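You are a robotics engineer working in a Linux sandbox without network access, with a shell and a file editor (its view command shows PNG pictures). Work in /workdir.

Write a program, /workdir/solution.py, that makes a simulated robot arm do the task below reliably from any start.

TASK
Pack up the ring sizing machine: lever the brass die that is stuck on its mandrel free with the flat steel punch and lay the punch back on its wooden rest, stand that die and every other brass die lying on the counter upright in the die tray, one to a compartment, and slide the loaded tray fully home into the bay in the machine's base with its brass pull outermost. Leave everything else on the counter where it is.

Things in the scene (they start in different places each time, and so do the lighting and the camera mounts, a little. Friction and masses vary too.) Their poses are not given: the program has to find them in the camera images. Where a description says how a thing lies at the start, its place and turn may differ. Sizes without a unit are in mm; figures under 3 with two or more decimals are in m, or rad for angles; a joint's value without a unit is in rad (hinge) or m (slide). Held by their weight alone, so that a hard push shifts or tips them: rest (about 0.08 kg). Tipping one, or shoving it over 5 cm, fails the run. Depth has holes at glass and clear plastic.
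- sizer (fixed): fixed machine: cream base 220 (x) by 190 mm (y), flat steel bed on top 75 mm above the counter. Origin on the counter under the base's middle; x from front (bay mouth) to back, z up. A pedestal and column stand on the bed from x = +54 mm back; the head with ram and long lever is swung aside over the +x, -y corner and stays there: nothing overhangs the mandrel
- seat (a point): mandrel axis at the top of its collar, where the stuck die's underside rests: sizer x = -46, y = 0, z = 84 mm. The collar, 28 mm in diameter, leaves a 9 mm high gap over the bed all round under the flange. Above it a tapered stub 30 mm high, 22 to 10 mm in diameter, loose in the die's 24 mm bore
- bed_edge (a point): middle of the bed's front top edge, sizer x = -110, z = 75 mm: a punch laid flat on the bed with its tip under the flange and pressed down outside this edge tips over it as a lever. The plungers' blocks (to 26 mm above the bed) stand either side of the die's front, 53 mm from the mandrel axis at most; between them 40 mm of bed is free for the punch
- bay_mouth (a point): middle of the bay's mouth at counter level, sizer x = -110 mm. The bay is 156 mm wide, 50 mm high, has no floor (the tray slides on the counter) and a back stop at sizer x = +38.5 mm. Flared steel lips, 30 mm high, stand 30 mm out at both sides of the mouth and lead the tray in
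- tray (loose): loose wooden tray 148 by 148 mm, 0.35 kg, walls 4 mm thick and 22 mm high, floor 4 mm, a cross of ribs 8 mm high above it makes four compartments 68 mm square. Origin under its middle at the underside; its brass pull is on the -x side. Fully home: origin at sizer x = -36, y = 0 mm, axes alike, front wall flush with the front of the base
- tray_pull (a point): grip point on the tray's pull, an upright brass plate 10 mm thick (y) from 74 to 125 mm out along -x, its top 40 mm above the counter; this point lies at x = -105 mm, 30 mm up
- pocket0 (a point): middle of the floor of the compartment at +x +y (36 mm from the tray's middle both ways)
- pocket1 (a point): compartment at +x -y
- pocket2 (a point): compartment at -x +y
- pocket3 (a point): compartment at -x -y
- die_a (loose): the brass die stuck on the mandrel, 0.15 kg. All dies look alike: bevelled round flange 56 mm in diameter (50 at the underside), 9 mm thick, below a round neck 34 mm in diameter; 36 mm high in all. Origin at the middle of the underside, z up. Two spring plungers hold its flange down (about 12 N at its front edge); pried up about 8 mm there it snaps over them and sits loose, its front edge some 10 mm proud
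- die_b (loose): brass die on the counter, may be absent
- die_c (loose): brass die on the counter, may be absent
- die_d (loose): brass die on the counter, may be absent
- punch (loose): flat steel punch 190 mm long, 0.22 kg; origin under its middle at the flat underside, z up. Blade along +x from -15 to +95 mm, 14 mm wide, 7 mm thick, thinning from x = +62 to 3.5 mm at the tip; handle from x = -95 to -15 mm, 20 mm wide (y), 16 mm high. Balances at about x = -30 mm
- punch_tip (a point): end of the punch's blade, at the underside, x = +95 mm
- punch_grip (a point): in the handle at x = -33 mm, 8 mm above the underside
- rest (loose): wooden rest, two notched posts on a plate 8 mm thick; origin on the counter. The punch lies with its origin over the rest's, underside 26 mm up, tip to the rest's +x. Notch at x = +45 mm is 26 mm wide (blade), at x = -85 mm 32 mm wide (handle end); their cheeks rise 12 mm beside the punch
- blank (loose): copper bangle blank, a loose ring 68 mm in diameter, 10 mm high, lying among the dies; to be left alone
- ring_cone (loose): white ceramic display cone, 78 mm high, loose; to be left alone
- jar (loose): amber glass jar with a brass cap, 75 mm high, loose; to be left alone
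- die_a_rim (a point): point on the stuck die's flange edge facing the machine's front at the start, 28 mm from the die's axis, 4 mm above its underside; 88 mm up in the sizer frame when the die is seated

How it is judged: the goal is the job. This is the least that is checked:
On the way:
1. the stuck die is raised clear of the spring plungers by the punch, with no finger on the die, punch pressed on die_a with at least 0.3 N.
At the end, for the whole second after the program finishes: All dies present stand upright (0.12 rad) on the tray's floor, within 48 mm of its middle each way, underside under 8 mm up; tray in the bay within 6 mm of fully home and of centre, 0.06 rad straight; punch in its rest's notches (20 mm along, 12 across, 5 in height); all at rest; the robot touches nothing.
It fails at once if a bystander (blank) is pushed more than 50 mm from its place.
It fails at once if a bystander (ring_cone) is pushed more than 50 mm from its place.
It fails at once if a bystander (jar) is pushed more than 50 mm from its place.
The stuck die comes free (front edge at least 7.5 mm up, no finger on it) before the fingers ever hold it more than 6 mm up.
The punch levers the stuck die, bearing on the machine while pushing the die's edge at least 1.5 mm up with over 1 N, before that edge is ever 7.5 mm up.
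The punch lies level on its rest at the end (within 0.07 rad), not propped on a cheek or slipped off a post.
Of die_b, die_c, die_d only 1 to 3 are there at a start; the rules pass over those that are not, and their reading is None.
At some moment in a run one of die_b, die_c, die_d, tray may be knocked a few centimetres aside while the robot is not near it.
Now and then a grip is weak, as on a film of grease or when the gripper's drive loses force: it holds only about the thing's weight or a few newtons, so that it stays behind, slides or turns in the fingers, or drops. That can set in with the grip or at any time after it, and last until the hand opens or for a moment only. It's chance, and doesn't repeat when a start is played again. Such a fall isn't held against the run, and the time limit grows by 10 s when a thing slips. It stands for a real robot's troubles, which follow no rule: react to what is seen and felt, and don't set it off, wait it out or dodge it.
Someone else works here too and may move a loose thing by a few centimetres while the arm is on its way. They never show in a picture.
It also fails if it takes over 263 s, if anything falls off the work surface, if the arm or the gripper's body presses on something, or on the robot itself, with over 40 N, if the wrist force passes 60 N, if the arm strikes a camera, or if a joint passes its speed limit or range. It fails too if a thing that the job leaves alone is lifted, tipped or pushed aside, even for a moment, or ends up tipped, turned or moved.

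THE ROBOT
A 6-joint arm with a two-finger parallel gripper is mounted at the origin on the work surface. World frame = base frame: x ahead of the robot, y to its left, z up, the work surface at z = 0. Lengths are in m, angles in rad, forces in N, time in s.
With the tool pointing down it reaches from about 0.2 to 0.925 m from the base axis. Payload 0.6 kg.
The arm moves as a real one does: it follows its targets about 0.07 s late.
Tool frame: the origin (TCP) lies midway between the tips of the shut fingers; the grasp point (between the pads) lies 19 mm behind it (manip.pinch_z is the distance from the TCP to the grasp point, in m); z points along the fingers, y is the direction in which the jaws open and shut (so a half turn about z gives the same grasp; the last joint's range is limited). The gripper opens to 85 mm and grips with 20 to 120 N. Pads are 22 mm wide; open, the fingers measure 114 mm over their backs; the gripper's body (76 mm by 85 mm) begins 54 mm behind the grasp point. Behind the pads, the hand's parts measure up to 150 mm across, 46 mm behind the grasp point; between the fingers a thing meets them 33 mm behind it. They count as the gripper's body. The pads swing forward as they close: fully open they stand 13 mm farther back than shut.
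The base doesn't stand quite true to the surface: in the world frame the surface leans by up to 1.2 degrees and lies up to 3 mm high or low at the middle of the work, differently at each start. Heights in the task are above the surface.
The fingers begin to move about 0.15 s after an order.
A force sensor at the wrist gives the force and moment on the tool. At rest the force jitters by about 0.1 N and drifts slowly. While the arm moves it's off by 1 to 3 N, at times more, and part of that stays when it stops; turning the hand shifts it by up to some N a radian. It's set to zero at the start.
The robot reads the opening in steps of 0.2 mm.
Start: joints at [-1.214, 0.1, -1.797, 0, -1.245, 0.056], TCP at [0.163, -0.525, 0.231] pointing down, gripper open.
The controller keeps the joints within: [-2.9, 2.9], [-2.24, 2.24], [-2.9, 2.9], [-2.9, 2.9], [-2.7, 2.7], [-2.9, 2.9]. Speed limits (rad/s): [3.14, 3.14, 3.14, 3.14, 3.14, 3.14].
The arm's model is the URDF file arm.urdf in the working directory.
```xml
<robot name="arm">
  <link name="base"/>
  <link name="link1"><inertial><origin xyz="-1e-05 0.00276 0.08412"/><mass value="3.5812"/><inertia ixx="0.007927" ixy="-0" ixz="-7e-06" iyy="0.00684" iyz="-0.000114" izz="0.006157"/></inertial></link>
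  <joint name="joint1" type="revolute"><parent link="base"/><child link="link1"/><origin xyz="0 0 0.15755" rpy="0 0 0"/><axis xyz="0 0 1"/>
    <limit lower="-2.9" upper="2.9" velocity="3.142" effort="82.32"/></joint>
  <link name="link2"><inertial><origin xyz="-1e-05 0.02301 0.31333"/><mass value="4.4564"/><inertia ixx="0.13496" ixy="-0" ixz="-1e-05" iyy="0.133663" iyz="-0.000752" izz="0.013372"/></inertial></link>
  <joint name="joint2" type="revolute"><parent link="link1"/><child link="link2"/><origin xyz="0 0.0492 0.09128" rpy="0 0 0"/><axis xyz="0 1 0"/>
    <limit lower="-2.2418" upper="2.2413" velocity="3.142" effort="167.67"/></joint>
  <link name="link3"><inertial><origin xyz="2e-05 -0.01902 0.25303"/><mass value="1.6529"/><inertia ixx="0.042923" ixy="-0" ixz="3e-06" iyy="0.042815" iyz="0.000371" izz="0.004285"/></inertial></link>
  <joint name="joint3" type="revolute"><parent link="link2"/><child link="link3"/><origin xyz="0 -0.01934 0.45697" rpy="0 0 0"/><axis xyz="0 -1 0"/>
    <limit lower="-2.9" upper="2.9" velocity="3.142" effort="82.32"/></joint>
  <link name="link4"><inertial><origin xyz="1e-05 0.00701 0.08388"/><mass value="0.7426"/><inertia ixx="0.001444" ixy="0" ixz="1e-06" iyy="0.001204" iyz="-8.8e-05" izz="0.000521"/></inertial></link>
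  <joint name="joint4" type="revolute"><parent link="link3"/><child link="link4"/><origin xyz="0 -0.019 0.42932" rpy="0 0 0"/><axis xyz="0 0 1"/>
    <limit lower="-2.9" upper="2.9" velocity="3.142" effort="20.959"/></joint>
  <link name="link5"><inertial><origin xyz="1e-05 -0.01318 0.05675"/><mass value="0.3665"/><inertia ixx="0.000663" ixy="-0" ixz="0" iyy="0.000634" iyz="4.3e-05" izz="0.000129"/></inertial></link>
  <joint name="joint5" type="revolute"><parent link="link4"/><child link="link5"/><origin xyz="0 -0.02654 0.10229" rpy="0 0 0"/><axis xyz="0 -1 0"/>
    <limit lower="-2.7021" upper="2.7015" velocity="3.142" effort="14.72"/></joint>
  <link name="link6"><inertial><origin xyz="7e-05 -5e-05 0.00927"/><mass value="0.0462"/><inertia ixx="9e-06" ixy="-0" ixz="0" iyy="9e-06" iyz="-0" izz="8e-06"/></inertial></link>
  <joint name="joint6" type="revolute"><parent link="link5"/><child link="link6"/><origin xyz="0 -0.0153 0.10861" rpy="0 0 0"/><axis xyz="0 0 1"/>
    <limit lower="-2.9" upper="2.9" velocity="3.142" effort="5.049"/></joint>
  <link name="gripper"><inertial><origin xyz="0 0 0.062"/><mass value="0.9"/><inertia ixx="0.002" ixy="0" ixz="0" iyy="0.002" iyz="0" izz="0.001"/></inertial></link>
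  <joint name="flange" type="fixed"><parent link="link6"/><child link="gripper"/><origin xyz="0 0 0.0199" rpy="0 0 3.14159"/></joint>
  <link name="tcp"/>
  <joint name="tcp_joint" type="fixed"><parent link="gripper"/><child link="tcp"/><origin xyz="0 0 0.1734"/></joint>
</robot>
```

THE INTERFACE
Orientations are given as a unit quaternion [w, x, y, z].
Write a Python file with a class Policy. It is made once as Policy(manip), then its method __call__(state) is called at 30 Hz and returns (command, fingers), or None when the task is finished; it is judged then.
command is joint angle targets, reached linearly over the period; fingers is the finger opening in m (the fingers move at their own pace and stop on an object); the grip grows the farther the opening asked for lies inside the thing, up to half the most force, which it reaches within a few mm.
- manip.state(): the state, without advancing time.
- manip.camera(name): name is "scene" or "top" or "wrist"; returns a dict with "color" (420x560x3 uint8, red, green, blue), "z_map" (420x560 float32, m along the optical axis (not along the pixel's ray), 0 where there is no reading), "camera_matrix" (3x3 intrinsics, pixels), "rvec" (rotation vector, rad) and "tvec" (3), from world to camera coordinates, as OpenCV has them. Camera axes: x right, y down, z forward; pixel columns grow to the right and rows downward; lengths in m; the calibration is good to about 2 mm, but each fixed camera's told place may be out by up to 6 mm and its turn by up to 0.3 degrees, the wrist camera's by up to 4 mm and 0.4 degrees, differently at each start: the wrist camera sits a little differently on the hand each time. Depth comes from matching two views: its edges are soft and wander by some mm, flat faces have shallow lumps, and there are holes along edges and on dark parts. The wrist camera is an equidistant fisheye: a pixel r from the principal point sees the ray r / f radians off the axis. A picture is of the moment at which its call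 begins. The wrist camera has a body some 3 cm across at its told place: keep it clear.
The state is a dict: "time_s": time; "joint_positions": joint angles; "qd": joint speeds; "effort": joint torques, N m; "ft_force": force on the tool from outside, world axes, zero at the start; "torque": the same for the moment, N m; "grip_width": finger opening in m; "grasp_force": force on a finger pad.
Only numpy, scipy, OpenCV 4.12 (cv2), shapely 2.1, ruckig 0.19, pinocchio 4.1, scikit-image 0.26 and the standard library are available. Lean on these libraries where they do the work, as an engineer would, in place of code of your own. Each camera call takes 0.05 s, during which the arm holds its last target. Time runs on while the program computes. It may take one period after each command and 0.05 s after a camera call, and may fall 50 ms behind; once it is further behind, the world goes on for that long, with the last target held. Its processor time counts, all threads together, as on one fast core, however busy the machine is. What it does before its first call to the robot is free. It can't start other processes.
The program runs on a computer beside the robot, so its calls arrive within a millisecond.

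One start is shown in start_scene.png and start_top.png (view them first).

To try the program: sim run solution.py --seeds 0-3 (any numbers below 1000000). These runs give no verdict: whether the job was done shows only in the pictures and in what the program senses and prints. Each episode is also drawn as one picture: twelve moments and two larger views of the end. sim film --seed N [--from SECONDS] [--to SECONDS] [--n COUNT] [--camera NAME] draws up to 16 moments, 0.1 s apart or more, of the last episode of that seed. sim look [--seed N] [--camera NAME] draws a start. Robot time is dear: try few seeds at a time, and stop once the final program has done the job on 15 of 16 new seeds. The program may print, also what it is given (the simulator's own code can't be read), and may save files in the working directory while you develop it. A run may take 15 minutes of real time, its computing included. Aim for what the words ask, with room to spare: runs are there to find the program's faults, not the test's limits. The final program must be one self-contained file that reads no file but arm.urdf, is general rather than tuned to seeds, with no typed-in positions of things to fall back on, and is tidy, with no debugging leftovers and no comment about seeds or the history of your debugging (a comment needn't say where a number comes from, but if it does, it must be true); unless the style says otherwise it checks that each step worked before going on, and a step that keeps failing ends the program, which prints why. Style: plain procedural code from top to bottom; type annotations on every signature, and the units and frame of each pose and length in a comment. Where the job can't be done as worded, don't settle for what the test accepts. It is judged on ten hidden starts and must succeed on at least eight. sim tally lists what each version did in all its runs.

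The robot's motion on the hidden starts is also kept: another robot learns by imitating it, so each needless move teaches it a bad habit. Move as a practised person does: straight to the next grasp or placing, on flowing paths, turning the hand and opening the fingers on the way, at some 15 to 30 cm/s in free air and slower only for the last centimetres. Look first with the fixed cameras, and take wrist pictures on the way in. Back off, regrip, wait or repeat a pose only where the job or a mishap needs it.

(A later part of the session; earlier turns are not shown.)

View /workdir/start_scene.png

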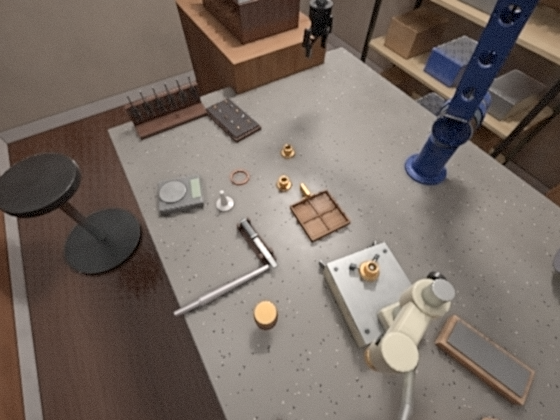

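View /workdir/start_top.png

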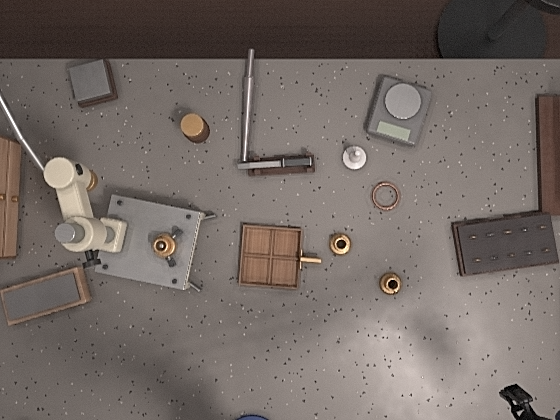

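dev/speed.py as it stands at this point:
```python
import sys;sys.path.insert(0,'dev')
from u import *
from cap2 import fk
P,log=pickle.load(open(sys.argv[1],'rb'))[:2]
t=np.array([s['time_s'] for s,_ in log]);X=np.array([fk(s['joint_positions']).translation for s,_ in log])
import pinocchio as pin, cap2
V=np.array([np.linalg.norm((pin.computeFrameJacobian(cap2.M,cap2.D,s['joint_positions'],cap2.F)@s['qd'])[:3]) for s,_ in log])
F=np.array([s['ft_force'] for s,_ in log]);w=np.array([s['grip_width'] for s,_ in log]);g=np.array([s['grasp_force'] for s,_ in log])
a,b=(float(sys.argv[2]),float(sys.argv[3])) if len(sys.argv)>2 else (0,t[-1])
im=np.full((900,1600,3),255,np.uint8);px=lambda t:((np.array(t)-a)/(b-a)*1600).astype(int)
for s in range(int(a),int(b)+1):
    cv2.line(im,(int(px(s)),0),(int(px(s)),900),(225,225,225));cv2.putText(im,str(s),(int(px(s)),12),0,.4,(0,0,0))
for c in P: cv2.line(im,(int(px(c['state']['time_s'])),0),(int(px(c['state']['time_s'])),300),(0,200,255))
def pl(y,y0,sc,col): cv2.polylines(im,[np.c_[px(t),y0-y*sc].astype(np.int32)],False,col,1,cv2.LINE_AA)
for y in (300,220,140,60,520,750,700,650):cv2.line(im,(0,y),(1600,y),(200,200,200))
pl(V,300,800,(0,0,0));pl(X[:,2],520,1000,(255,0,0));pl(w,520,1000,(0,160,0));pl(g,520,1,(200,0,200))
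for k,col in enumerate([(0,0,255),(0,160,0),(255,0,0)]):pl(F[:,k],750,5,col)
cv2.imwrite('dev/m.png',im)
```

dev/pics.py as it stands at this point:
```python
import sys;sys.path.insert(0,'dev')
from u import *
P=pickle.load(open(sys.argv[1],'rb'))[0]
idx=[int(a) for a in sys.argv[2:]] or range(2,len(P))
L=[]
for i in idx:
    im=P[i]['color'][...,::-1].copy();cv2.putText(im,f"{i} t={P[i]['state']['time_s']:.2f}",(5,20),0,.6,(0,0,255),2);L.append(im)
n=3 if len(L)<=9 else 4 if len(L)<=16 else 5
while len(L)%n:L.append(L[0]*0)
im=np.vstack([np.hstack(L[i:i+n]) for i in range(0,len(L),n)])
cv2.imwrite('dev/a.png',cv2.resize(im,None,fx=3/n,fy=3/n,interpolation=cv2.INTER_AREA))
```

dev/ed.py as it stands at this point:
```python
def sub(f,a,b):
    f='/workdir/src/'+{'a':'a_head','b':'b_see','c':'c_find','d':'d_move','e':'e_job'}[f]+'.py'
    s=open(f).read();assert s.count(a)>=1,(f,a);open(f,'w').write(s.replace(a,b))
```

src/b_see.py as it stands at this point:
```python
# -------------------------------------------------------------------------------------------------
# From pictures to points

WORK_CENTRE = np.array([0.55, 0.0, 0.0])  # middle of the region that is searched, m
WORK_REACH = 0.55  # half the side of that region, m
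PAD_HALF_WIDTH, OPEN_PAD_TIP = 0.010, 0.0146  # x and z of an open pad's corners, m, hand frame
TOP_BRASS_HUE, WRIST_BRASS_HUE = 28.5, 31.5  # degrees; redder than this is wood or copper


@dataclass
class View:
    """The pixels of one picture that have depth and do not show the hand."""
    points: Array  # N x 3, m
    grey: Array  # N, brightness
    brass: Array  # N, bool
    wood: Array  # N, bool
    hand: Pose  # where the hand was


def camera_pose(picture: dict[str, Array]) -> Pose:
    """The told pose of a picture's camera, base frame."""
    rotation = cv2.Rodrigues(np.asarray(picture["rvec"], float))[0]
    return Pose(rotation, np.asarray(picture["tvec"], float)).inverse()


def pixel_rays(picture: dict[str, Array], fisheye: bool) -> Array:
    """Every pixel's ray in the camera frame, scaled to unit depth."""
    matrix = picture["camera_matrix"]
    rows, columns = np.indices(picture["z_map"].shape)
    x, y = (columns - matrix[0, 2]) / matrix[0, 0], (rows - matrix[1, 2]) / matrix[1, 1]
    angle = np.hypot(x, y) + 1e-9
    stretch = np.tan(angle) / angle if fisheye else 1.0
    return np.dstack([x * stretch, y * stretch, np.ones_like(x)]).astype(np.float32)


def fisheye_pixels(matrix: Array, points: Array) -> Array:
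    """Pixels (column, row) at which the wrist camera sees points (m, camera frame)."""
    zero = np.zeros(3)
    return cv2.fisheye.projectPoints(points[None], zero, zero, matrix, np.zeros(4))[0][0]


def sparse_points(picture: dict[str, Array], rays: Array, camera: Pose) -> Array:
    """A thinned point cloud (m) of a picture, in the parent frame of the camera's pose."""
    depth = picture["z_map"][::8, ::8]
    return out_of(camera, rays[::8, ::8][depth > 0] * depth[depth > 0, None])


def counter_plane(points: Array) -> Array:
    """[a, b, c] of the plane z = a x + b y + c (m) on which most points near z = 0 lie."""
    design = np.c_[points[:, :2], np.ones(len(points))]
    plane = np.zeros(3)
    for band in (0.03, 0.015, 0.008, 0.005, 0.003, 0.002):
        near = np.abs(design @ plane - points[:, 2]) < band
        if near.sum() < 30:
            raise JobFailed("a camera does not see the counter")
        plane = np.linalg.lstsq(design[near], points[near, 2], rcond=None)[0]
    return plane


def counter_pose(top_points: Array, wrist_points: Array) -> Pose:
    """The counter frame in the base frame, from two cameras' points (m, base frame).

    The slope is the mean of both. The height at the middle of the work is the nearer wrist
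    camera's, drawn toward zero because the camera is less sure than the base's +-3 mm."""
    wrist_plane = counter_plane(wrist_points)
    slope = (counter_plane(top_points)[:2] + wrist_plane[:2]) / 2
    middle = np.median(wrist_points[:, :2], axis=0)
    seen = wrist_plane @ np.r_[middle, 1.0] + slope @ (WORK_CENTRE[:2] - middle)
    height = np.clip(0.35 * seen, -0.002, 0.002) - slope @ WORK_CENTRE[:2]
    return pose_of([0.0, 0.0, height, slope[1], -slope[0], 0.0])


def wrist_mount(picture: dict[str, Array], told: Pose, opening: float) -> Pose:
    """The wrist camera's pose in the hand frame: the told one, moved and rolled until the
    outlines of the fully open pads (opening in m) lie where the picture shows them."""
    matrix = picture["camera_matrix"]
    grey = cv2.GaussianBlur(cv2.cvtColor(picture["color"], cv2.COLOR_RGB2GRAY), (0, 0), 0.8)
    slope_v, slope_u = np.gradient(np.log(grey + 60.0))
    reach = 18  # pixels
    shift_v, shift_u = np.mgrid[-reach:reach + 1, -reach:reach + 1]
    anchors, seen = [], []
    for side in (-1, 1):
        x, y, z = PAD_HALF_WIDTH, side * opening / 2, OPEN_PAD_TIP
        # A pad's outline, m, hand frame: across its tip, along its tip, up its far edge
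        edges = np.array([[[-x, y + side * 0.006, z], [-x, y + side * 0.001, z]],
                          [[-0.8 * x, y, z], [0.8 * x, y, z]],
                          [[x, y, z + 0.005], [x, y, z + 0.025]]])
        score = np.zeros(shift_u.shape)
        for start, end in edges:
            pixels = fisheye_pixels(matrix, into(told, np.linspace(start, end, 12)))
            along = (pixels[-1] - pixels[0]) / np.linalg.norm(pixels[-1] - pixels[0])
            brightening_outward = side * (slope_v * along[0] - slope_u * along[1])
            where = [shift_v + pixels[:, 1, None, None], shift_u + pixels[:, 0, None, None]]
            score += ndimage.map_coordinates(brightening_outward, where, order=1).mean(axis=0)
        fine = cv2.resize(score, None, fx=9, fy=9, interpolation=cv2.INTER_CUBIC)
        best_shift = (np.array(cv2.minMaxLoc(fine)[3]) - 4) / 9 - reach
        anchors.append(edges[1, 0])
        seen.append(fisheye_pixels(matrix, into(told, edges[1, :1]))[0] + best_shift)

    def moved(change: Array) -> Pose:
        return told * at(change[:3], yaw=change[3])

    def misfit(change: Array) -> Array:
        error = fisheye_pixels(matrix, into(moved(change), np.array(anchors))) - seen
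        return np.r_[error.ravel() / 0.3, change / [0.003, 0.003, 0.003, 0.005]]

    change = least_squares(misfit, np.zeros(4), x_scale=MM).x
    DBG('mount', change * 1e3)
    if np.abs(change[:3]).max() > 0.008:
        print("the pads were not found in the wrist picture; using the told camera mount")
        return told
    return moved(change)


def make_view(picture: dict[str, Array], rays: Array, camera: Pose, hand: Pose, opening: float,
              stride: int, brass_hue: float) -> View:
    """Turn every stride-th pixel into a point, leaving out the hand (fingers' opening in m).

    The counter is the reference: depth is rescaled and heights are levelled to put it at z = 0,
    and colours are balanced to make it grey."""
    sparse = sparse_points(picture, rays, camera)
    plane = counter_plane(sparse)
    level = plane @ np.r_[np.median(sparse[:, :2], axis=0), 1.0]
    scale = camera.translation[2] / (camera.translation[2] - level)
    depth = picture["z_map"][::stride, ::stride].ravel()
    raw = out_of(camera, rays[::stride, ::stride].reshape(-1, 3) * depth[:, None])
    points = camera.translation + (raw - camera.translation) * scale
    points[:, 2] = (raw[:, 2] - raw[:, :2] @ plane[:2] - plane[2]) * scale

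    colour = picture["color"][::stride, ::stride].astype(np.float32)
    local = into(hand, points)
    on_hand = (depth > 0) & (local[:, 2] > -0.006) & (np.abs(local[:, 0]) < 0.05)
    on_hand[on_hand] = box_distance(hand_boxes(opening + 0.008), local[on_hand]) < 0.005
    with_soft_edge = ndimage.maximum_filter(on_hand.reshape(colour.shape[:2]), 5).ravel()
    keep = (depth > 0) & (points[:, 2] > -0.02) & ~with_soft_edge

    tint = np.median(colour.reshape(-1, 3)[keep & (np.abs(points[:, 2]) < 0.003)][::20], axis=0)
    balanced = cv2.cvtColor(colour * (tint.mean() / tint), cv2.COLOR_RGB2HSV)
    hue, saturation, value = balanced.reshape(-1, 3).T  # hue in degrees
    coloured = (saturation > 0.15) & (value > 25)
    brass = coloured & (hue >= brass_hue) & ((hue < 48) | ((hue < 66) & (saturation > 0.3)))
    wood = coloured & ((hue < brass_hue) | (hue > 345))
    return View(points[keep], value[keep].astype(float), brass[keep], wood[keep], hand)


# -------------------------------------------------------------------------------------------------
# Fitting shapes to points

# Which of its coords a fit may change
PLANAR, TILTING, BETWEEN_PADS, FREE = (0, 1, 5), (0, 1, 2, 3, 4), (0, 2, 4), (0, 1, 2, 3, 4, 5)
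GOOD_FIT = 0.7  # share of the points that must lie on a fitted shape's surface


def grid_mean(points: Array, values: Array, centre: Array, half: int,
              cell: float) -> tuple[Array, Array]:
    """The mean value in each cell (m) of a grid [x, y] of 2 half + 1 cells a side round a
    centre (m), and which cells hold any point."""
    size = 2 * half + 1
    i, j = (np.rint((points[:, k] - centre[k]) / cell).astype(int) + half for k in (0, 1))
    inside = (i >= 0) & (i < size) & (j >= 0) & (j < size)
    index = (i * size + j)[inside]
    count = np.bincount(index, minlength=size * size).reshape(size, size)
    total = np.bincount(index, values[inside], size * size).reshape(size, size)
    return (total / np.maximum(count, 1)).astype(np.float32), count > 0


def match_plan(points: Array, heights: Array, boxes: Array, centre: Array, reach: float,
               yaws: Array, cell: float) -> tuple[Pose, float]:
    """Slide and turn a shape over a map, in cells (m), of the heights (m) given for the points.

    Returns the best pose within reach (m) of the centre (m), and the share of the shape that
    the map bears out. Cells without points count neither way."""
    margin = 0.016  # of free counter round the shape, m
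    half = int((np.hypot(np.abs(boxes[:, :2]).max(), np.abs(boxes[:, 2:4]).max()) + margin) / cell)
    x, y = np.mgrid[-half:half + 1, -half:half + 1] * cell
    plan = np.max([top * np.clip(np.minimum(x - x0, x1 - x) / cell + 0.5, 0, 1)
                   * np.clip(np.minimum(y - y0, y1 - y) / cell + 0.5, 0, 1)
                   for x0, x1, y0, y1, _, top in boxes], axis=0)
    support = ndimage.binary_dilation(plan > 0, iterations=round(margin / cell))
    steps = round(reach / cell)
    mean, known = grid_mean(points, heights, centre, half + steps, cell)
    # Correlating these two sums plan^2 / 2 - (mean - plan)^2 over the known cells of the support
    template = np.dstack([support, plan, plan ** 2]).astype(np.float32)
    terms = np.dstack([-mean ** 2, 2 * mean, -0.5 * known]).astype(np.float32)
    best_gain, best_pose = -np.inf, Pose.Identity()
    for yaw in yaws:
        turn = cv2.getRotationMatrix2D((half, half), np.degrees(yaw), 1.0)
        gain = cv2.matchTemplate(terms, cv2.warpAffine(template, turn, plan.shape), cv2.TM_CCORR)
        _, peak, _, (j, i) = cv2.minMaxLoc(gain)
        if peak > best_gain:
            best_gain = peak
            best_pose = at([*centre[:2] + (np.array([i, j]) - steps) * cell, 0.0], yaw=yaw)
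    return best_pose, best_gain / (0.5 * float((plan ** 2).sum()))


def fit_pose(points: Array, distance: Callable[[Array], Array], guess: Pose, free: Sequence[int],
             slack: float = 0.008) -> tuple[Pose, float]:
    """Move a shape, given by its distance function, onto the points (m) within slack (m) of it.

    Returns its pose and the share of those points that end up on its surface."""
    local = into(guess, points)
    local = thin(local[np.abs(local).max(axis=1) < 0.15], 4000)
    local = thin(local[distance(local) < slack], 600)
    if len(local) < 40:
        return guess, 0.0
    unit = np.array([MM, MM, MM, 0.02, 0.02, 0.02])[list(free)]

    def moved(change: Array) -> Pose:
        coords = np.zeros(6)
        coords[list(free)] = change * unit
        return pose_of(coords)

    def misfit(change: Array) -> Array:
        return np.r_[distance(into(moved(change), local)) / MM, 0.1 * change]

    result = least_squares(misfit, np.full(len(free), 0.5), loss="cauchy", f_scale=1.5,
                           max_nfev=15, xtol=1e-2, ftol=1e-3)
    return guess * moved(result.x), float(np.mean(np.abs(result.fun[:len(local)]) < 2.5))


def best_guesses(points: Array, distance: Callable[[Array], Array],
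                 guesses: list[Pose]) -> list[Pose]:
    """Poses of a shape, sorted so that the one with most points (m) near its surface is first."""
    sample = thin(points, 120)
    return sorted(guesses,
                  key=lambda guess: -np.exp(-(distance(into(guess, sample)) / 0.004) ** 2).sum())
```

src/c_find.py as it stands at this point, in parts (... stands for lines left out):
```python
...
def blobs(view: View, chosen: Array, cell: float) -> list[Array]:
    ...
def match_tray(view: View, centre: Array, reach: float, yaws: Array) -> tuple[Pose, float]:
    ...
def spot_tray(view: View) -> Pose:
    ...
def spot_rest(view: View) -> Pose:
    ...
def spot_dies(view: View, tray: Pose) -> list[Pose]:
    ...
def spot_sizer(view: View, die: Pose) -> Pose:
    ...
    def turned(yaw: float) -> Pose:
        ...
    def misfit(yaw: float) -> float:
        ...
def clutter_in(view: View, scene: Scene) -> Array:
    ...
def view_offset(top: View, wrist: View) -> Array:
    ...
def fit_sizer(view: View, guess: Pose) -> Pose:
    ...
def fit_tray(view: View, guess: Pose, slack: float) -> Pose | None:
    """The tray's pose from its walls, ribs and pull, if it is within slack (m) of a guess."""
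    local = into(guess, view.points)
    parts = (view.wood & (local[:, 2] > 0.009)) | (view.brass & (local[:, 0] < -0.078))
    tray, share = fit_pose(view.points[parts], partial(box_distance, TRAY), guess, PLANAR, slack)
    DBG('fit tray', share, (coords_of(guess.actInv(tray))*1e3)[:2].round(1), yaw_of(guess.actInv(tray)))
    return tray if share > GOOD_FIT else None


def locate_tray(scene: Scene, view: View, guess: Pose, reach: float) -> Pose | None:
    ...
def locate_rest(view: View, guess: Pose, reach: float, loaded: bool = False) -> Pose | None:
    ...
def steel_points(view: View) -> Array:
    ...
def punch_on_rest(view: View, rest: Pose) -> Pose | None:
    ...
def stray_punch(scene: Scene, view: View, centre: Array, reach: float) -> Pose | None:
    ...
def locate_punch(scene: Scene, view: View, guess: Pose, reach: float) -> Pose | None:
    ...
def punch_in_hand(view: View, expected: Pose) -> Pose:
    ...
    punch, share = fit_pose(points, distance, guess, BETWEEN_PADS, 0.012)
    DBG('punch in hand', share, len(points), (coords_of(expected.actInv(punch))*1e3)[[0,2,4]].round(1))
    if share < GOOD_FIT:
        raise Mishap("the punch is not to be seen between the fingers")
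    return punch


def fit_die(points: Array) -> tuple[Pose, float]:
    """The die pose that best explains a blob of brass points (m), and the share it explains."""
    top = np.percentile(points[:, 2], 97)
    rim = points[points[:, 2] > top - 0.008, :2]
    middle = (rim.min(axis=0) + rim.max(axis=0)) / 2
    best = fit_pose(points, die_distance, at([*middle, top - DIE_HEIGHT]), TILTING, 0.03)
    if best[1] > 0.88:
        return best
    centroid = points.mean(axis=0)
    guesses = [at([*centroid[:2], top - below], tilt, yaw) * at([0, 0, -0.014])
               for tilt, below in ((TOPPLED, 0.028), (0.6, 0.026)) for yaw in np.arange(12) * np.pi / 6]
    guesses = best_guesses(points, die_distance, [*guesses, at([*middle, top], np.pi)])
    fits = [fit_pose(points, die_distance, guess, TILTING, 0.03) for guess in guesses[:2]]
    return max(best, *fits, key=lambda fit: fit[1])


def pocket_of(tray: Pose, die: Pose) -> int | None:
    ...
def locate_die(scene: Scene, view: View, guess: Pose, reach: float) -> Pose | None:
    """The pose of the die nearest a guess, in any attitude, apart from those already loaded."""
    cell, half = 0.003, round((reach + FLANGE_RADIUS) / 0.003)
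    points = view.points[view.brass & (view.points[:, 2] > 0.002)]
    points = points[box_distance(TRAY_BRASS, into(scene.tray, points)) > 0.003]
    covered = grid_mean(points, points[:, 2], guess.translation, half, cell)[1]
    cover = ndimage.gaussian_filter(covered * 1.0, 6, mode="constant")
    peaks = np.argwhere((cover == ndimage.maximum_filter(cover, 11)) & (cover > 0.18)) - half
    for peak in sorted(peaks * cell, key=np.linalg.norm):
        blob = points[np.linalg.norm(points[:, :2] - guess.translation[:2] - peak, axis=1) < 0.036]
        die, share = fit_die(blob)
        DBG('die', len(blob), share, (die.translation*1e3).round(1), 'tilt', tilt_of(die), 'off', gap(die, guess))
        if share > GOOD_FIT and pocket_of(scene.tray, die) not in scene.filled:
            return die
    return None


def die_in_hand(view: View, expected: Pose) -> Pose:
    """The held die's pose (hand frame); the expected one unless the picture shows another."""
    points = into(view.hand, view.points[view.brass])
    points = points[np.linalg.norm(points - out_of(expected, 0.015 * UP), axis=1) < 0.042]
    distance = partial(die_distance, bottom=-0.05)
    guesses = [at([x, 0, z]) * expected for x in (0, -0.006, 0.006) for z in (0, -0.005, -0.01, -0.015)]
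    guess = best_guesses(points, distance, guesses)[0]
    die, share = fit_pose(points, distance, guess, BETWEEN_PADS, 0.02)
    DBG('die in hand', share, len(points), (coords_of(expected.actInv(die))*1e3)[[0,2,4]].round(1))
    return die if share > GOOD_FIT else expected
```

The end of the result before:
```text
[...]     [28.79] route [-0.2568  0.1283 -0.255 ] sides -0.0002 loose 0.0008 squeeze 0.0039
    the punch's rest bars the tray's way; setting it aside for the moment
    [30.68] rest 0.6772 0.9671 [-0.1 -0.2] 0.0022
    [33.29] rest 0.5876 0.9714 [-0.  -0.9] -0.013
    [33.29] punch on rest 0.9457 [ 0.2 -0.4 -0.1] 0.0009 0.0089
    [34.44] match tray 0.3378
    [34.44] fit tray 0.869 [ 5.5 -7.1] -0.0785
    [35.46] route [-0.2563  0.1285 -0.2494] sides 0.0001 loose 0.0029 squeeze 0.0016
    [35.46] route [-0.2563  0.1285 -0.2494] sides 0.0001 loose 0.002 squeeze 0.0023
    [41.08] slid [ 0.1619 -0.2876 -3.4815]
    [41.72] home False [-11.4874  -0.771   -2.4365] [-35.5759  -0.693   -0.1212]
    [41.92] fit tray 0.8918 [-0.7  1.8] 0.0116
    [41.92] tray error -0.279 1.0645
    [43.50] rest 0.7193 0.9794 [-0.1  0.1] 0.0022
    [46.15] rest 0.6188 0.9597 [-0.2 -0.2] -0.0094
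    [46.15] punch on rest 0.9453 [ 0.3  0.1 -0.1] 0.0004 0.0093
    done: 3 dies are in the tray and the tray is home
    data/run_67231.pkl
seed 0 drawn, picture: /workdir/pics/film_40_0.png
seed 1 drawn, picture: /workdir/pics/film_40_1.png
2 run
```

```bash
cd /workdir; sim tally | tail -3; python dev/speed.py data/run_89646.pkl; python dev/pics.py data/run_89646.pkl 11 12 14 15 17 18 19 20 7
```

View /workdir/pics/film_40_1.png

View /workdir/dev/m.png

View /workdir/dev/a.png

```text
version 6, dev/cap.py: 30 runs, on seeds 4-33; peak wrist force 0 N, highest fall 0 mm, largest shift of a thing to be left alone 0 mm
version 7, dev/prog.py: 2 runs, on seeds 0-1; peak wrist force 15 N, highest fall 0 mm, largest shift of a thing to be left alone 0 mm
The program as it stands hasn't run.
```

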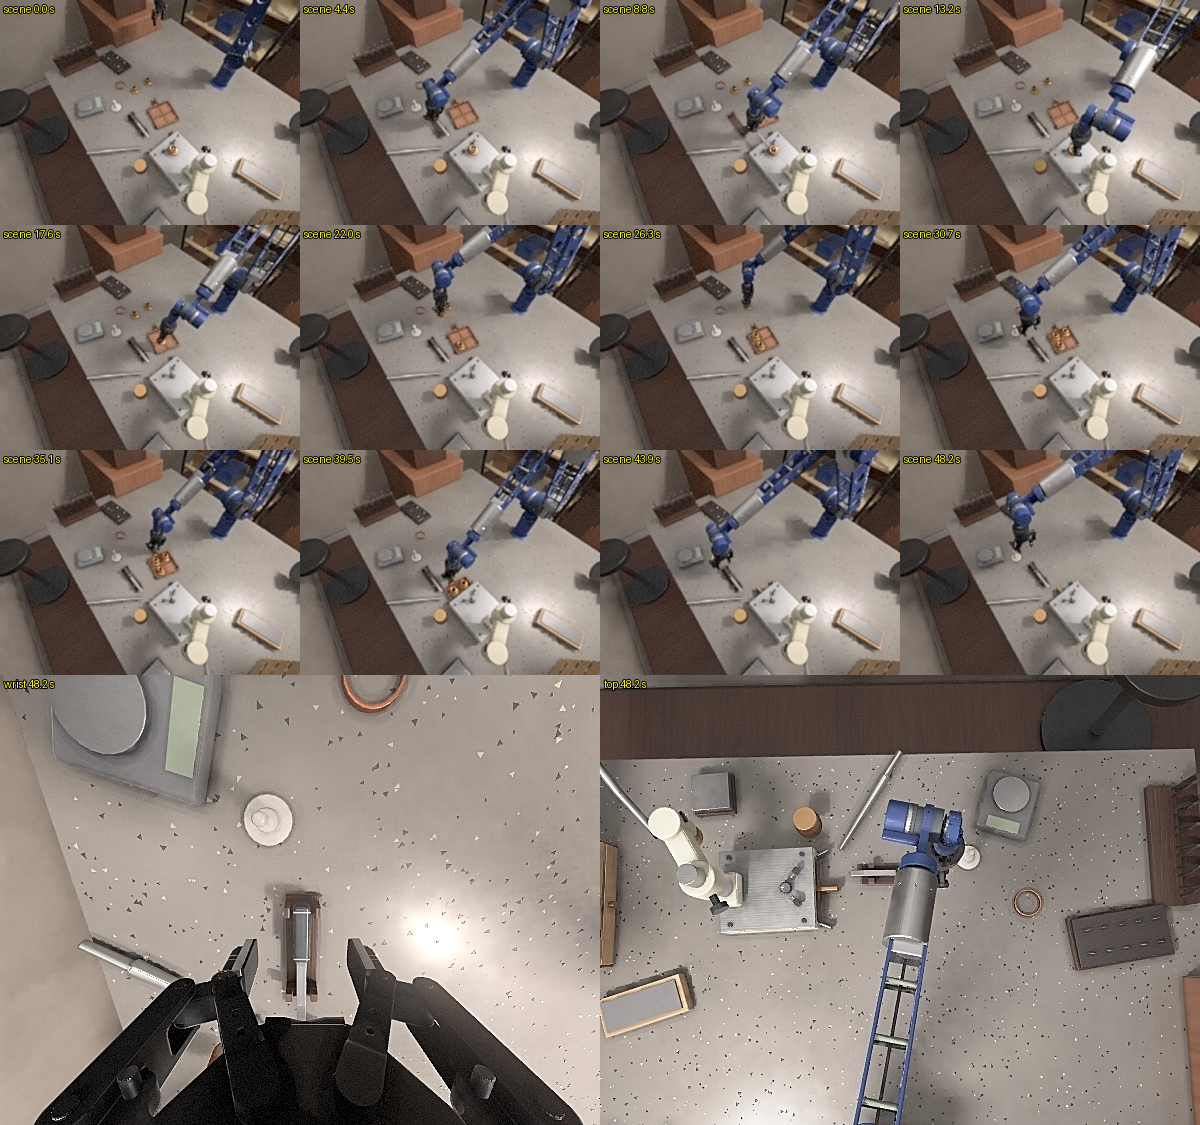

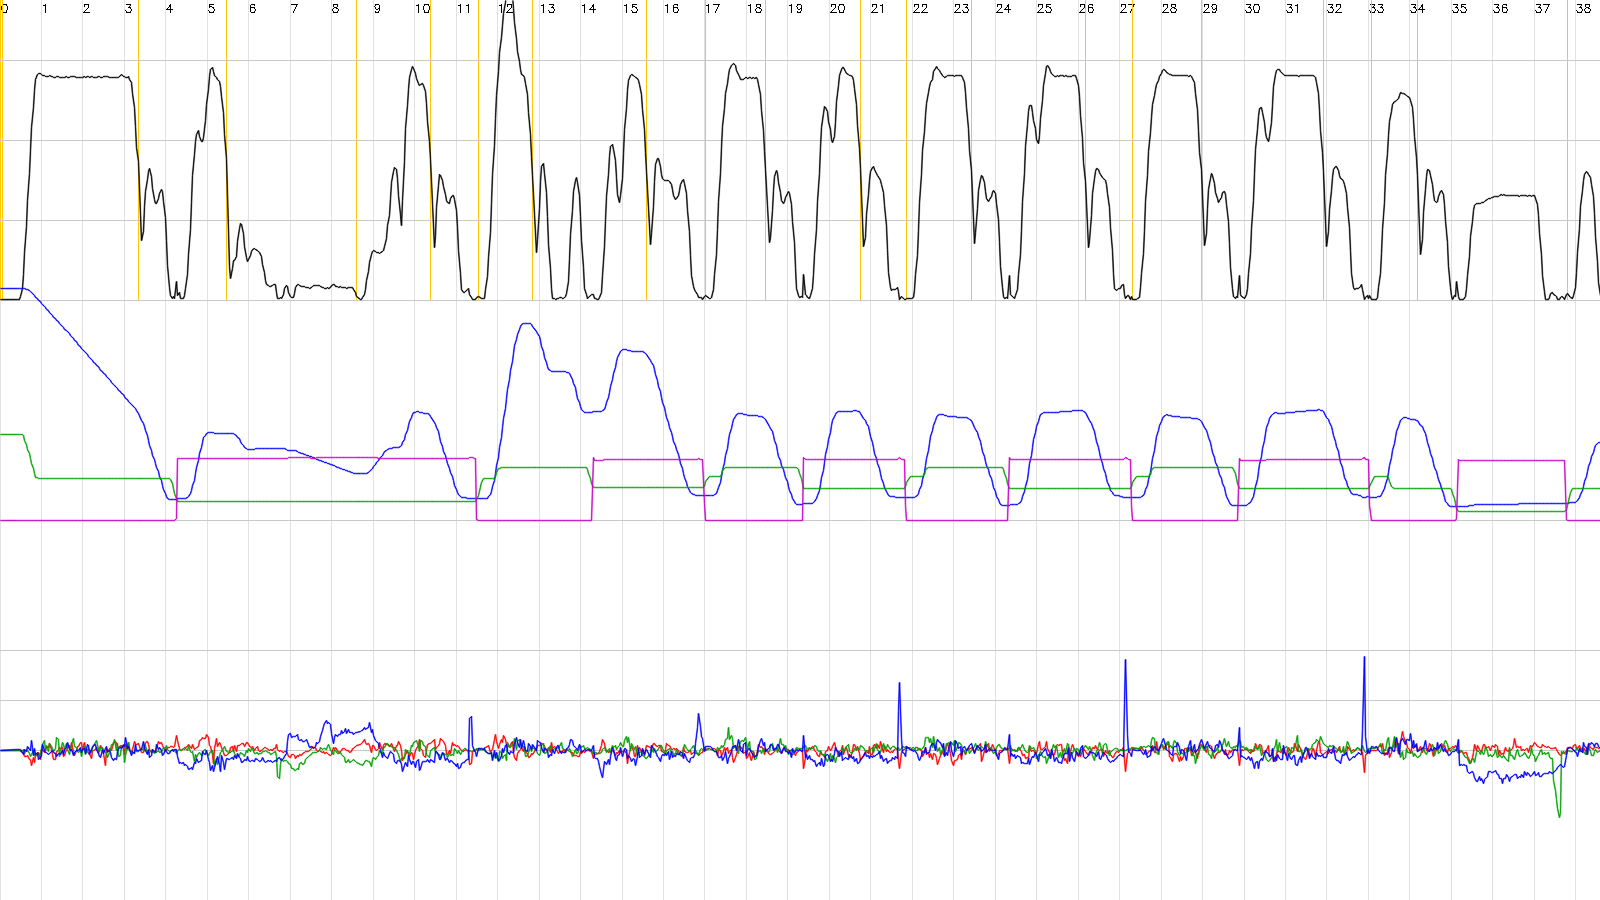

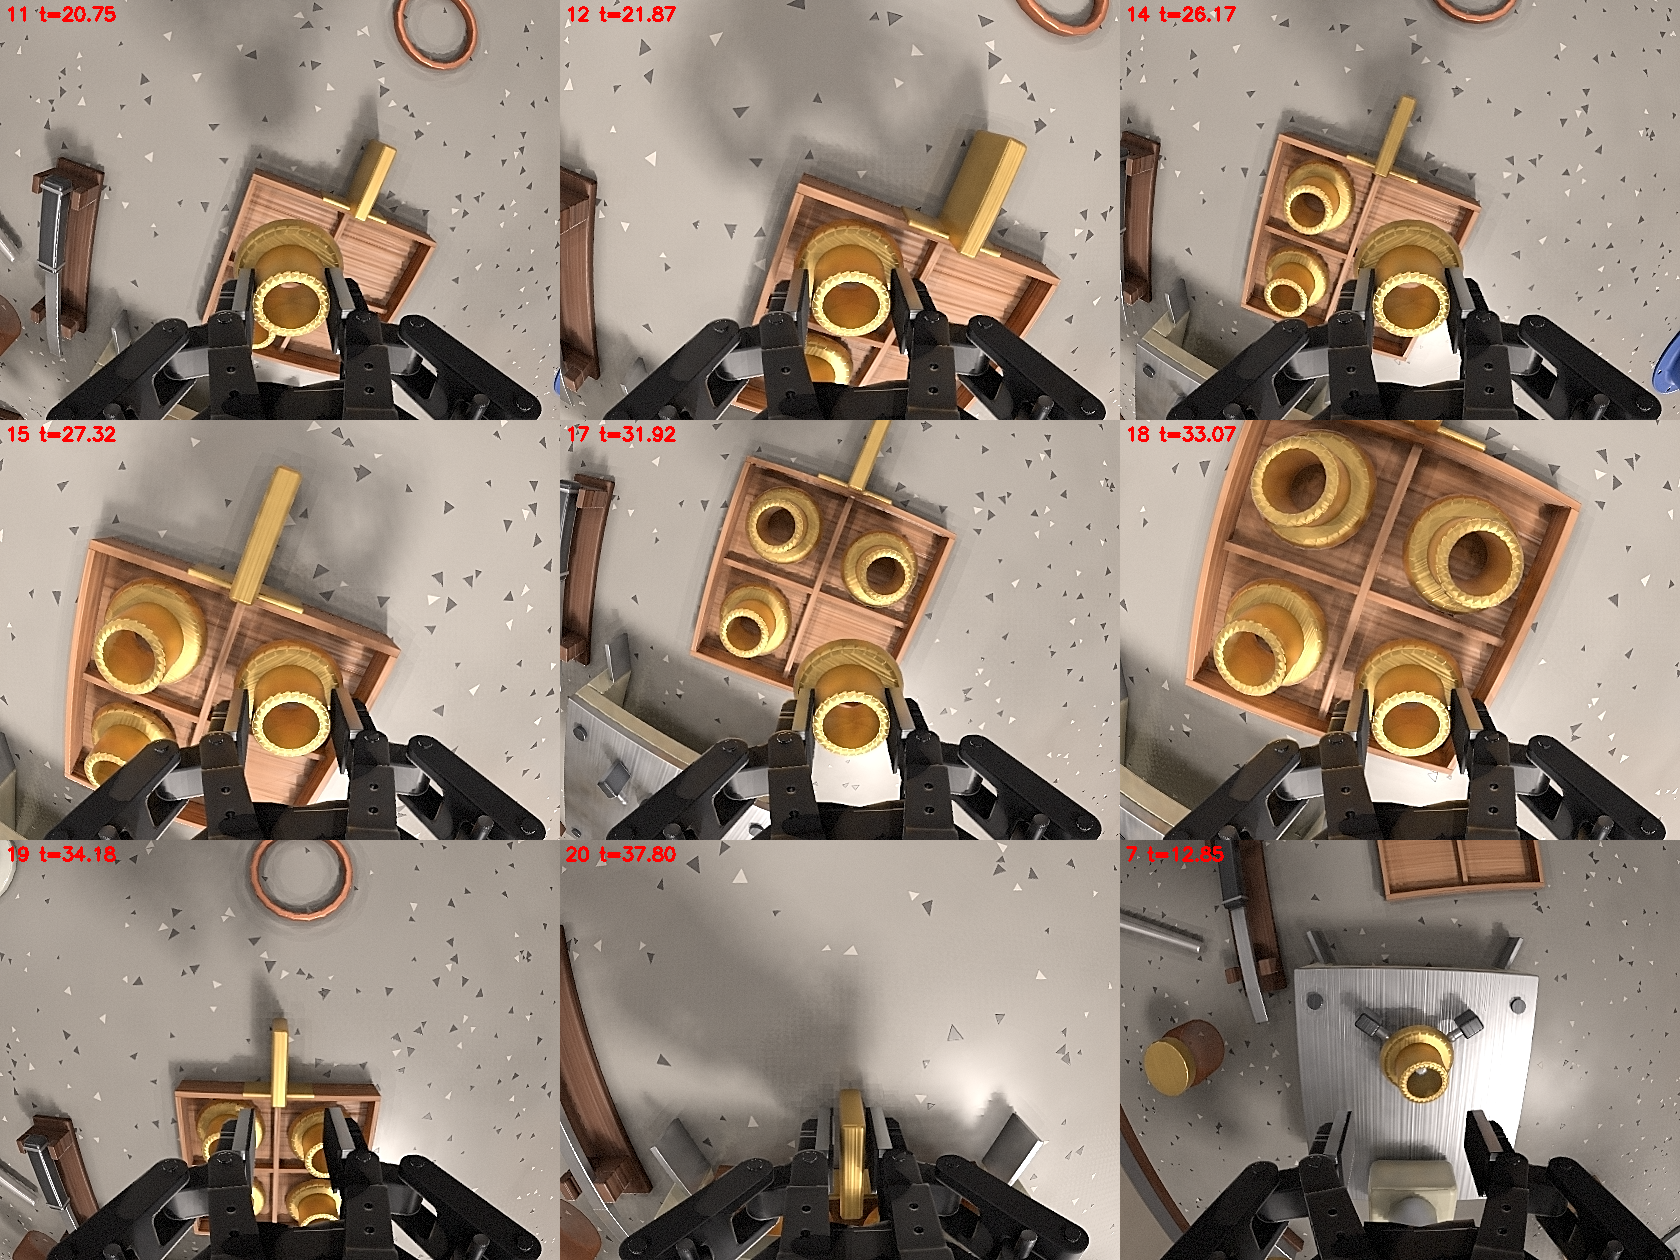

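```bash
cd /workdir; cp data/run_89646.pkl data/ok0.pkl; cp data/run_67231.pkl data/ok1.pkl; cat > dev/t9.py <<'E'
exec(open('dev/rp.py').read())
DBG=lambda *a:0
for f,idx in (('ok0',[8,9,11,12,14,15,17,18,19]),('ok1',[8,9,11,12,14,15,18])):
    r,sc,V,P,log=load(f'data/{f}.pkl');ref=None
    for i in idx:
        v=V(i);t=locate_tray(sc,v,sc.tray,NEAR)
        if t is None: print(i,None);continue
        ref=ref or t
        c=lambda t:np.r_[ref.actInv(t).translation[:2]*1e3,np.degrees(yaw_of(ref.actInv(t)))].round(1)
        t2=fit_tray(v,t,.006) or t;t3=fit_tray(v,ref,.006) or t
        d=die_in_hand(v,at([0,0,-.018],.2 if i<10 else 0))
        print(i,c(t),c(t2),c(t3),'| die',(d.translation*1e3).round(1),round(np.arctan2(d.rotation[0,2],d.rotation[2,2]),3))
E
OMP_NUM_THREADS=1 python dev/t9.py
```

```text
8 [0. 0. 0.] [ 0.1 -0.   0. ] [ 0.1 -0.   0. ] | die [ -4.   0. -16.] 0.162
9 [-1.5  1.3  0.6] [-1.4  0.3  0.1] [ 0.7 -0.3 -0.3] | die [ -3.7   0.  -18.6] 0.165
11 [ 0.8 -1.3  0.2] [ 0.7 -1.4  0.2] [ 0.7 -1.2  0.3] | die [ -0.2   0.  -15.7] -0.025
12 [ 0.1 -0.9  0.2] [ 0.3 -1.   0.1] [ 0.3 -1.   0.1] | die [ -0.6   0.  -16.8] 0.001
14 [-0.5 -3.7 -0.4] [-0.2 -3.5 -0.2] [-0.4 -3.2 -0.1] | die [ -6.3   0.  -16.4] -0.002
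15 [-0.6 -3.5 -0.4] [-0.7 -3.8 -0.4] [-0.8 -2.9  0. ] | die [ -0.5   0.  -16.6] -0.004
17 [-1.2 -1.9 -0.1] [-1.3 -1.8 -0. ] [-1.2 -1.8 -0.1] | die [ -6.6   0.  -16.5] -0.001
18 [-1.4 -3.3  1. ] [-1.2 -2.8  0.5] [-1.1 -0.1  0.6] | die [ -6.1   0.  -16.9] -0.002
19 [ 0.1 -3.6 -0.3] [ 0.2 -3.5 -0.3] [ 0.1 -3.4 -0.2] | die [  0.   0. -18.] 0.0
8 [0. 0. 0.] [-0.1  0.1  0. ] [-0.1  0.1  0. ] | die [  2.    0.  -16.7] -0.228
9 [-0.1 -0.2  0. ] [ 0.  -0.1  0. ] [ 0.1 -0.3 -0. ] | die [ -7.9   0.  -18.8] 0.192
11 [ 0.  -0.4  0.3] [ 0.1 -0.3  0.4] [ 0.1 -0.3  0.4] | die [ -0.4   0.  -15.8] -0.037
12 [ 0.4 -1.  -0. ] [ 0.2 -0.9  0. ] [ 0.2 -0.9  0.1] | die [ -2.8   0.  -16.8] 0.015
14 [-0.5 -1.1 -0.2] [-0.4 -1.1 -0.1] [-0.4 -1.1 -0.2] | die [ -0.5   0.  -16.4] -0.03
15 [-0.4 -1.1 -0. ] [-0.5 -1.  -0. ] [-0.5 -1.1 -0. ] | die [ -2.8   0.  -17.2] 0.018
18 [-3.8 -1.   0.1] [-3.8 -1.1  0. ] [-0.1 -1.   0.1] | die [  0.   0. -18.] 0.0
```

```bash
cd /workdir; python - <<'E'
import sys;sys.path.insert(0,'dev')
from ed import sub
sub('b','''    hand: Pose  # where the hand was
''','''    hand: Pose  # where the hand was
    eye: Array  # where the camera was, m
''')
sub('b','''    return View(points[keep], value[keep].astype(float), brass[keep], wood[keep], hand)''','''    return View(points[keep], value[keep].astype(float), brass[keep], wood[keep], hand,
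                camera.translation.copy())''')
sub('b','''             slack: float = 0.008) -> tuple[Pose, float]:
    """Move a shape, given by its distance function, onto the points (m) within slack (m) of it.

    Returns its pose and the share of those points that end up on its surface."""''','''             slack: float = 0.008, eye: Array | None = None) -> tuple[Pose, float]:
    """Move a shape, given by its distance function, onto the points (m) within slack (m) of it.

    Returns its pose and the share of those points that end up on its surface. A thin wall also
    fits with its far face on the points; given the camera's place (m), that is ruled out."""''')
sub('b','''    result = least_squares(misfit, np.full(len(free), 0.5), loss="cauchy", f_scale=1.5,
                           max_nfev=15, xtol=1e-2, ftol=1e-3)
    return guess * moved(result.x), float(np.mean(np.abs(result.fun[:len(local)]) < 2.5))
''','''    solve = partial(least_squares, misfit, loss="cauchy", f_scale=1.5, max_nfev=15, xtol=1e-2,
                    ftol=1e-3)
    result = solve(np.full(len(free), 0.5))
    if eye is not None:
        sample = thin(local, 250)
        to_eye = into(guess, eye) - sample
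        nearer = sample + 0.006 * to_eye / np.linalg.norm(to_eye, axis=1, keepdims=True)

        def misfit_as_seen(change: Array) -> float:
            off = distance(into(moved(change), np.vstack([sample, nearer]))).reshape(2, -1)
            return float(np.log1p((off.min(axis=0) / MM) ** 2).sum())

        best = result.x
        for axis in np.eye(len(free))[:1 + (1 in free)]:  # hop along x, and along y if it is free
            best = min((best + hop * axis for hop in np.arange(-6, 7, 1.5)), key=misfit_as_seen)
        if np.abs(best - result.x).max() > 2:
            result = solve(best)
    return guess * moved(result.x), float(np.mean(np.abs(result.fun[:len(local)]) < 2.5))
''')
sub('c','''    tray, share = fit_pose(view.points[parts], partial(box_distance, TRAY), guess, PLANAR, slack)''','''    tray, share = fit_pose(view.points[parts], partial(box_distance, TRAY), guess, PLANAR, slack,
                           view.eye)''')
sub('c','def fit_die(points: Array)','def fit_die(points: Array, eye: Array)')
sub('c','''    """The die pose that best explains a blob of brass points (m), and the share it explains."""''','''    """The die pose that best explains brass points (m) seen from a place (m), and how well."""''')
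sub('c','TILTING, 0.03)','TILTING, 0.03, eye)')
sub('c','fit_die(blob)','fit_die(blob, view.eye)')
sub('c','''    guesses = [at([x, 0, z]) * expected for x in (0, -0.006, 0.006) for z in (0, -0.005, -0.01, -0.015)]
''','''    guesses = [at(-drop * UP) * expected for drop in (0.0, 0.005, 0.01, 0.015)]
''')
sub('c','guess, BETWEEN_PADS, 0.02)','guess, BETWEEN_PADS, 0.02, into(view.hand, view.eye))')
E
cat >> dev/t9.py <<'E'
        if i in (9,12,15,18) and not (f=='ok1' and i==18):
            dd=locate_die(sc,v,v.hand,.02);print('     placed',(into(t,dd.translation)*1e3).round(1),tilt_of(dd),(into(v.hand,dd.translation)*1e3).round(1))
        if i in (11,14,19) or (f=='ok1' and i==18):
            c=P[i];cam=v.hand*r.mount;im=cv2.resize(c['color'][...,::-1].copy(),None,fx=3,fy=3,interpolation=cv2.INTER_CUBIC)
            for x0,x1,y0,y1,_,z in TRAY[1:]:
                q=np.vstack([np.linspace(a,b,10) for a,b in zip([[x0,y0,z],[x1,y0,z],[x1,y1,z],[x0,y1,z]],[[x1,y0,z],[x1,y1,z],[x0,y1,z],[x0,y0,z]])])
                cv2.polylines(im,[(fisheye_pixels(c['camera_matrix'],into(cam,out_of(t,q)))*3+1).astype(np.int32)],True,(0,255,0),1,cv2.LINE_AA)
            L.append(im[350:1050,450:1250])
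cv2.imwrite('dev/a.png',np.vstack([np.hstack(L[1:3]),np.hstack(L[4:6])]))
E
sed -i 's/^DBG=.*/DBG=lambda *a:0;L=[]/' dev/t9.py; OMP_NUM_THREADS=1 python dev/t9.py
```

View /workdir/dev/a.png

```text
8 [0. 0. 0.] [ 0.1 -0.   0. ] [ 0.1 -0.   0. ] | die [ -4.   0. -16.] 0.162
9 [-1.5  1.3  0.6] [ 1.1 -1.  -0.8] [ 0.7 -0.3 -0.3] | die [ -3.7   0.  -18.6] 0.165
     placed [ 38.6 -37.5   3.9] 0.02282047345058817 [ -3.7   0.  -18.5]
11 [ 0.8 -1.3  0.2] [ 0.7 -1.4  0.2] [ 0.7 -1.2  0.3] | die [ -0.2   0.  -15.7] -0.025
12 [ 0.1 -0.9  0.2] [ 0.3 -1.   0.1] [ 0.3 -1.   0.1] | die [ -0.6   0.  -16.8] 0.001
     placed [-36.2 -37.4   4.5] 0.0038466372101292235 [ -0.7   0.2 -16.8]
14 [-0.5 -3.7 -0.4] [-0.2 -3.5 -0.2] [-0.4 -3.2 -0.1] | die [ -0.1   0.  -15.2] -0.027
15 [-0.6 -3.5 -0.4] [-0.7 -3.8 -0.4] [-0.8 -2.9  0. ] | die [ -0.5   0.  -16.6] -0.004
     placed [-31.3  37.6   4.3] 0.004354458504378648 [ -0.5   0.1 -16.6]
17 [-1.2 -1.9 -0.1] [-1.3 -1.8 -0. ] [-1.2 -1.8 -0.1] | die [ -0.4   0.  -15.2] -0.03
18 [-1.4 -3.3  1. ] [-1.2 -2.8  0.5] [-1.1 -0.1  0.6] | die [ -0.4   0.  -16.2] -0.014
     placed [42.  39.   4.6] 0.013098867357168191 [ -0.5   0.3 -16.2]
19 [ 0.1 -3.6 -0.3] [ 0.2 -3.5 -0.3] [ 0.1 -3.4 -0.2] | die [  0.   0. -18.] 0.0
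8 [0. 0. 0.] [-0.1  0.1  0. ] [-0.1  0.1  0. ] | die [  4.7   0.  -16.6] -0.184
9 [-0.1 -0.2  0. ] [ 0.  -0.1  0. ] [ 0.1 -0.3 -0. ] | die [  3.   0. -18.] -0.161
     placed [ 34.7 -37.6   3.6] 0.019927952185301443 [  3.1   0.1 -18. ]
11 [ 0.  -0.4  0.3] [ 0.1 -0.3  0.4] [ 0.1 -0.3  0.4] | die [ -0.4   0.  -15.8] -0.037
12 [ 0.4 -1.  -0. ] [ 0.2 -0.9  0. ] [ 0.2 -0.9  0.1] | die [ -2.8   0.  -16.8] 0.015
     placed [-33.7 -35.    3.9] 0.02324888592754287 [ -2.8   0.2 -16.8]
14 [-0.5 -1.1 -0.2] [-0.4 -1.1 -0.1] [-0.4 -1.1 -0.2] | die [ -0.5   0.  -16.4] -0.03
15 [-0.4 -1.1 -0. ] [-0.5 -1.  -0. ] [-0.5 -1.1 -0. ] | die [ -2.7   0.  -17.2] 0.017
     placed [-38.8  33.9   3.9] 0.024200479242711258 [ -2.7   0.  -17.2]
18 [-0.1 -1.   0.1] [-0.1 -1.1  0. ] [-0.1 -1.   0.1] | die [  0.   0. -18.] 0.0
```

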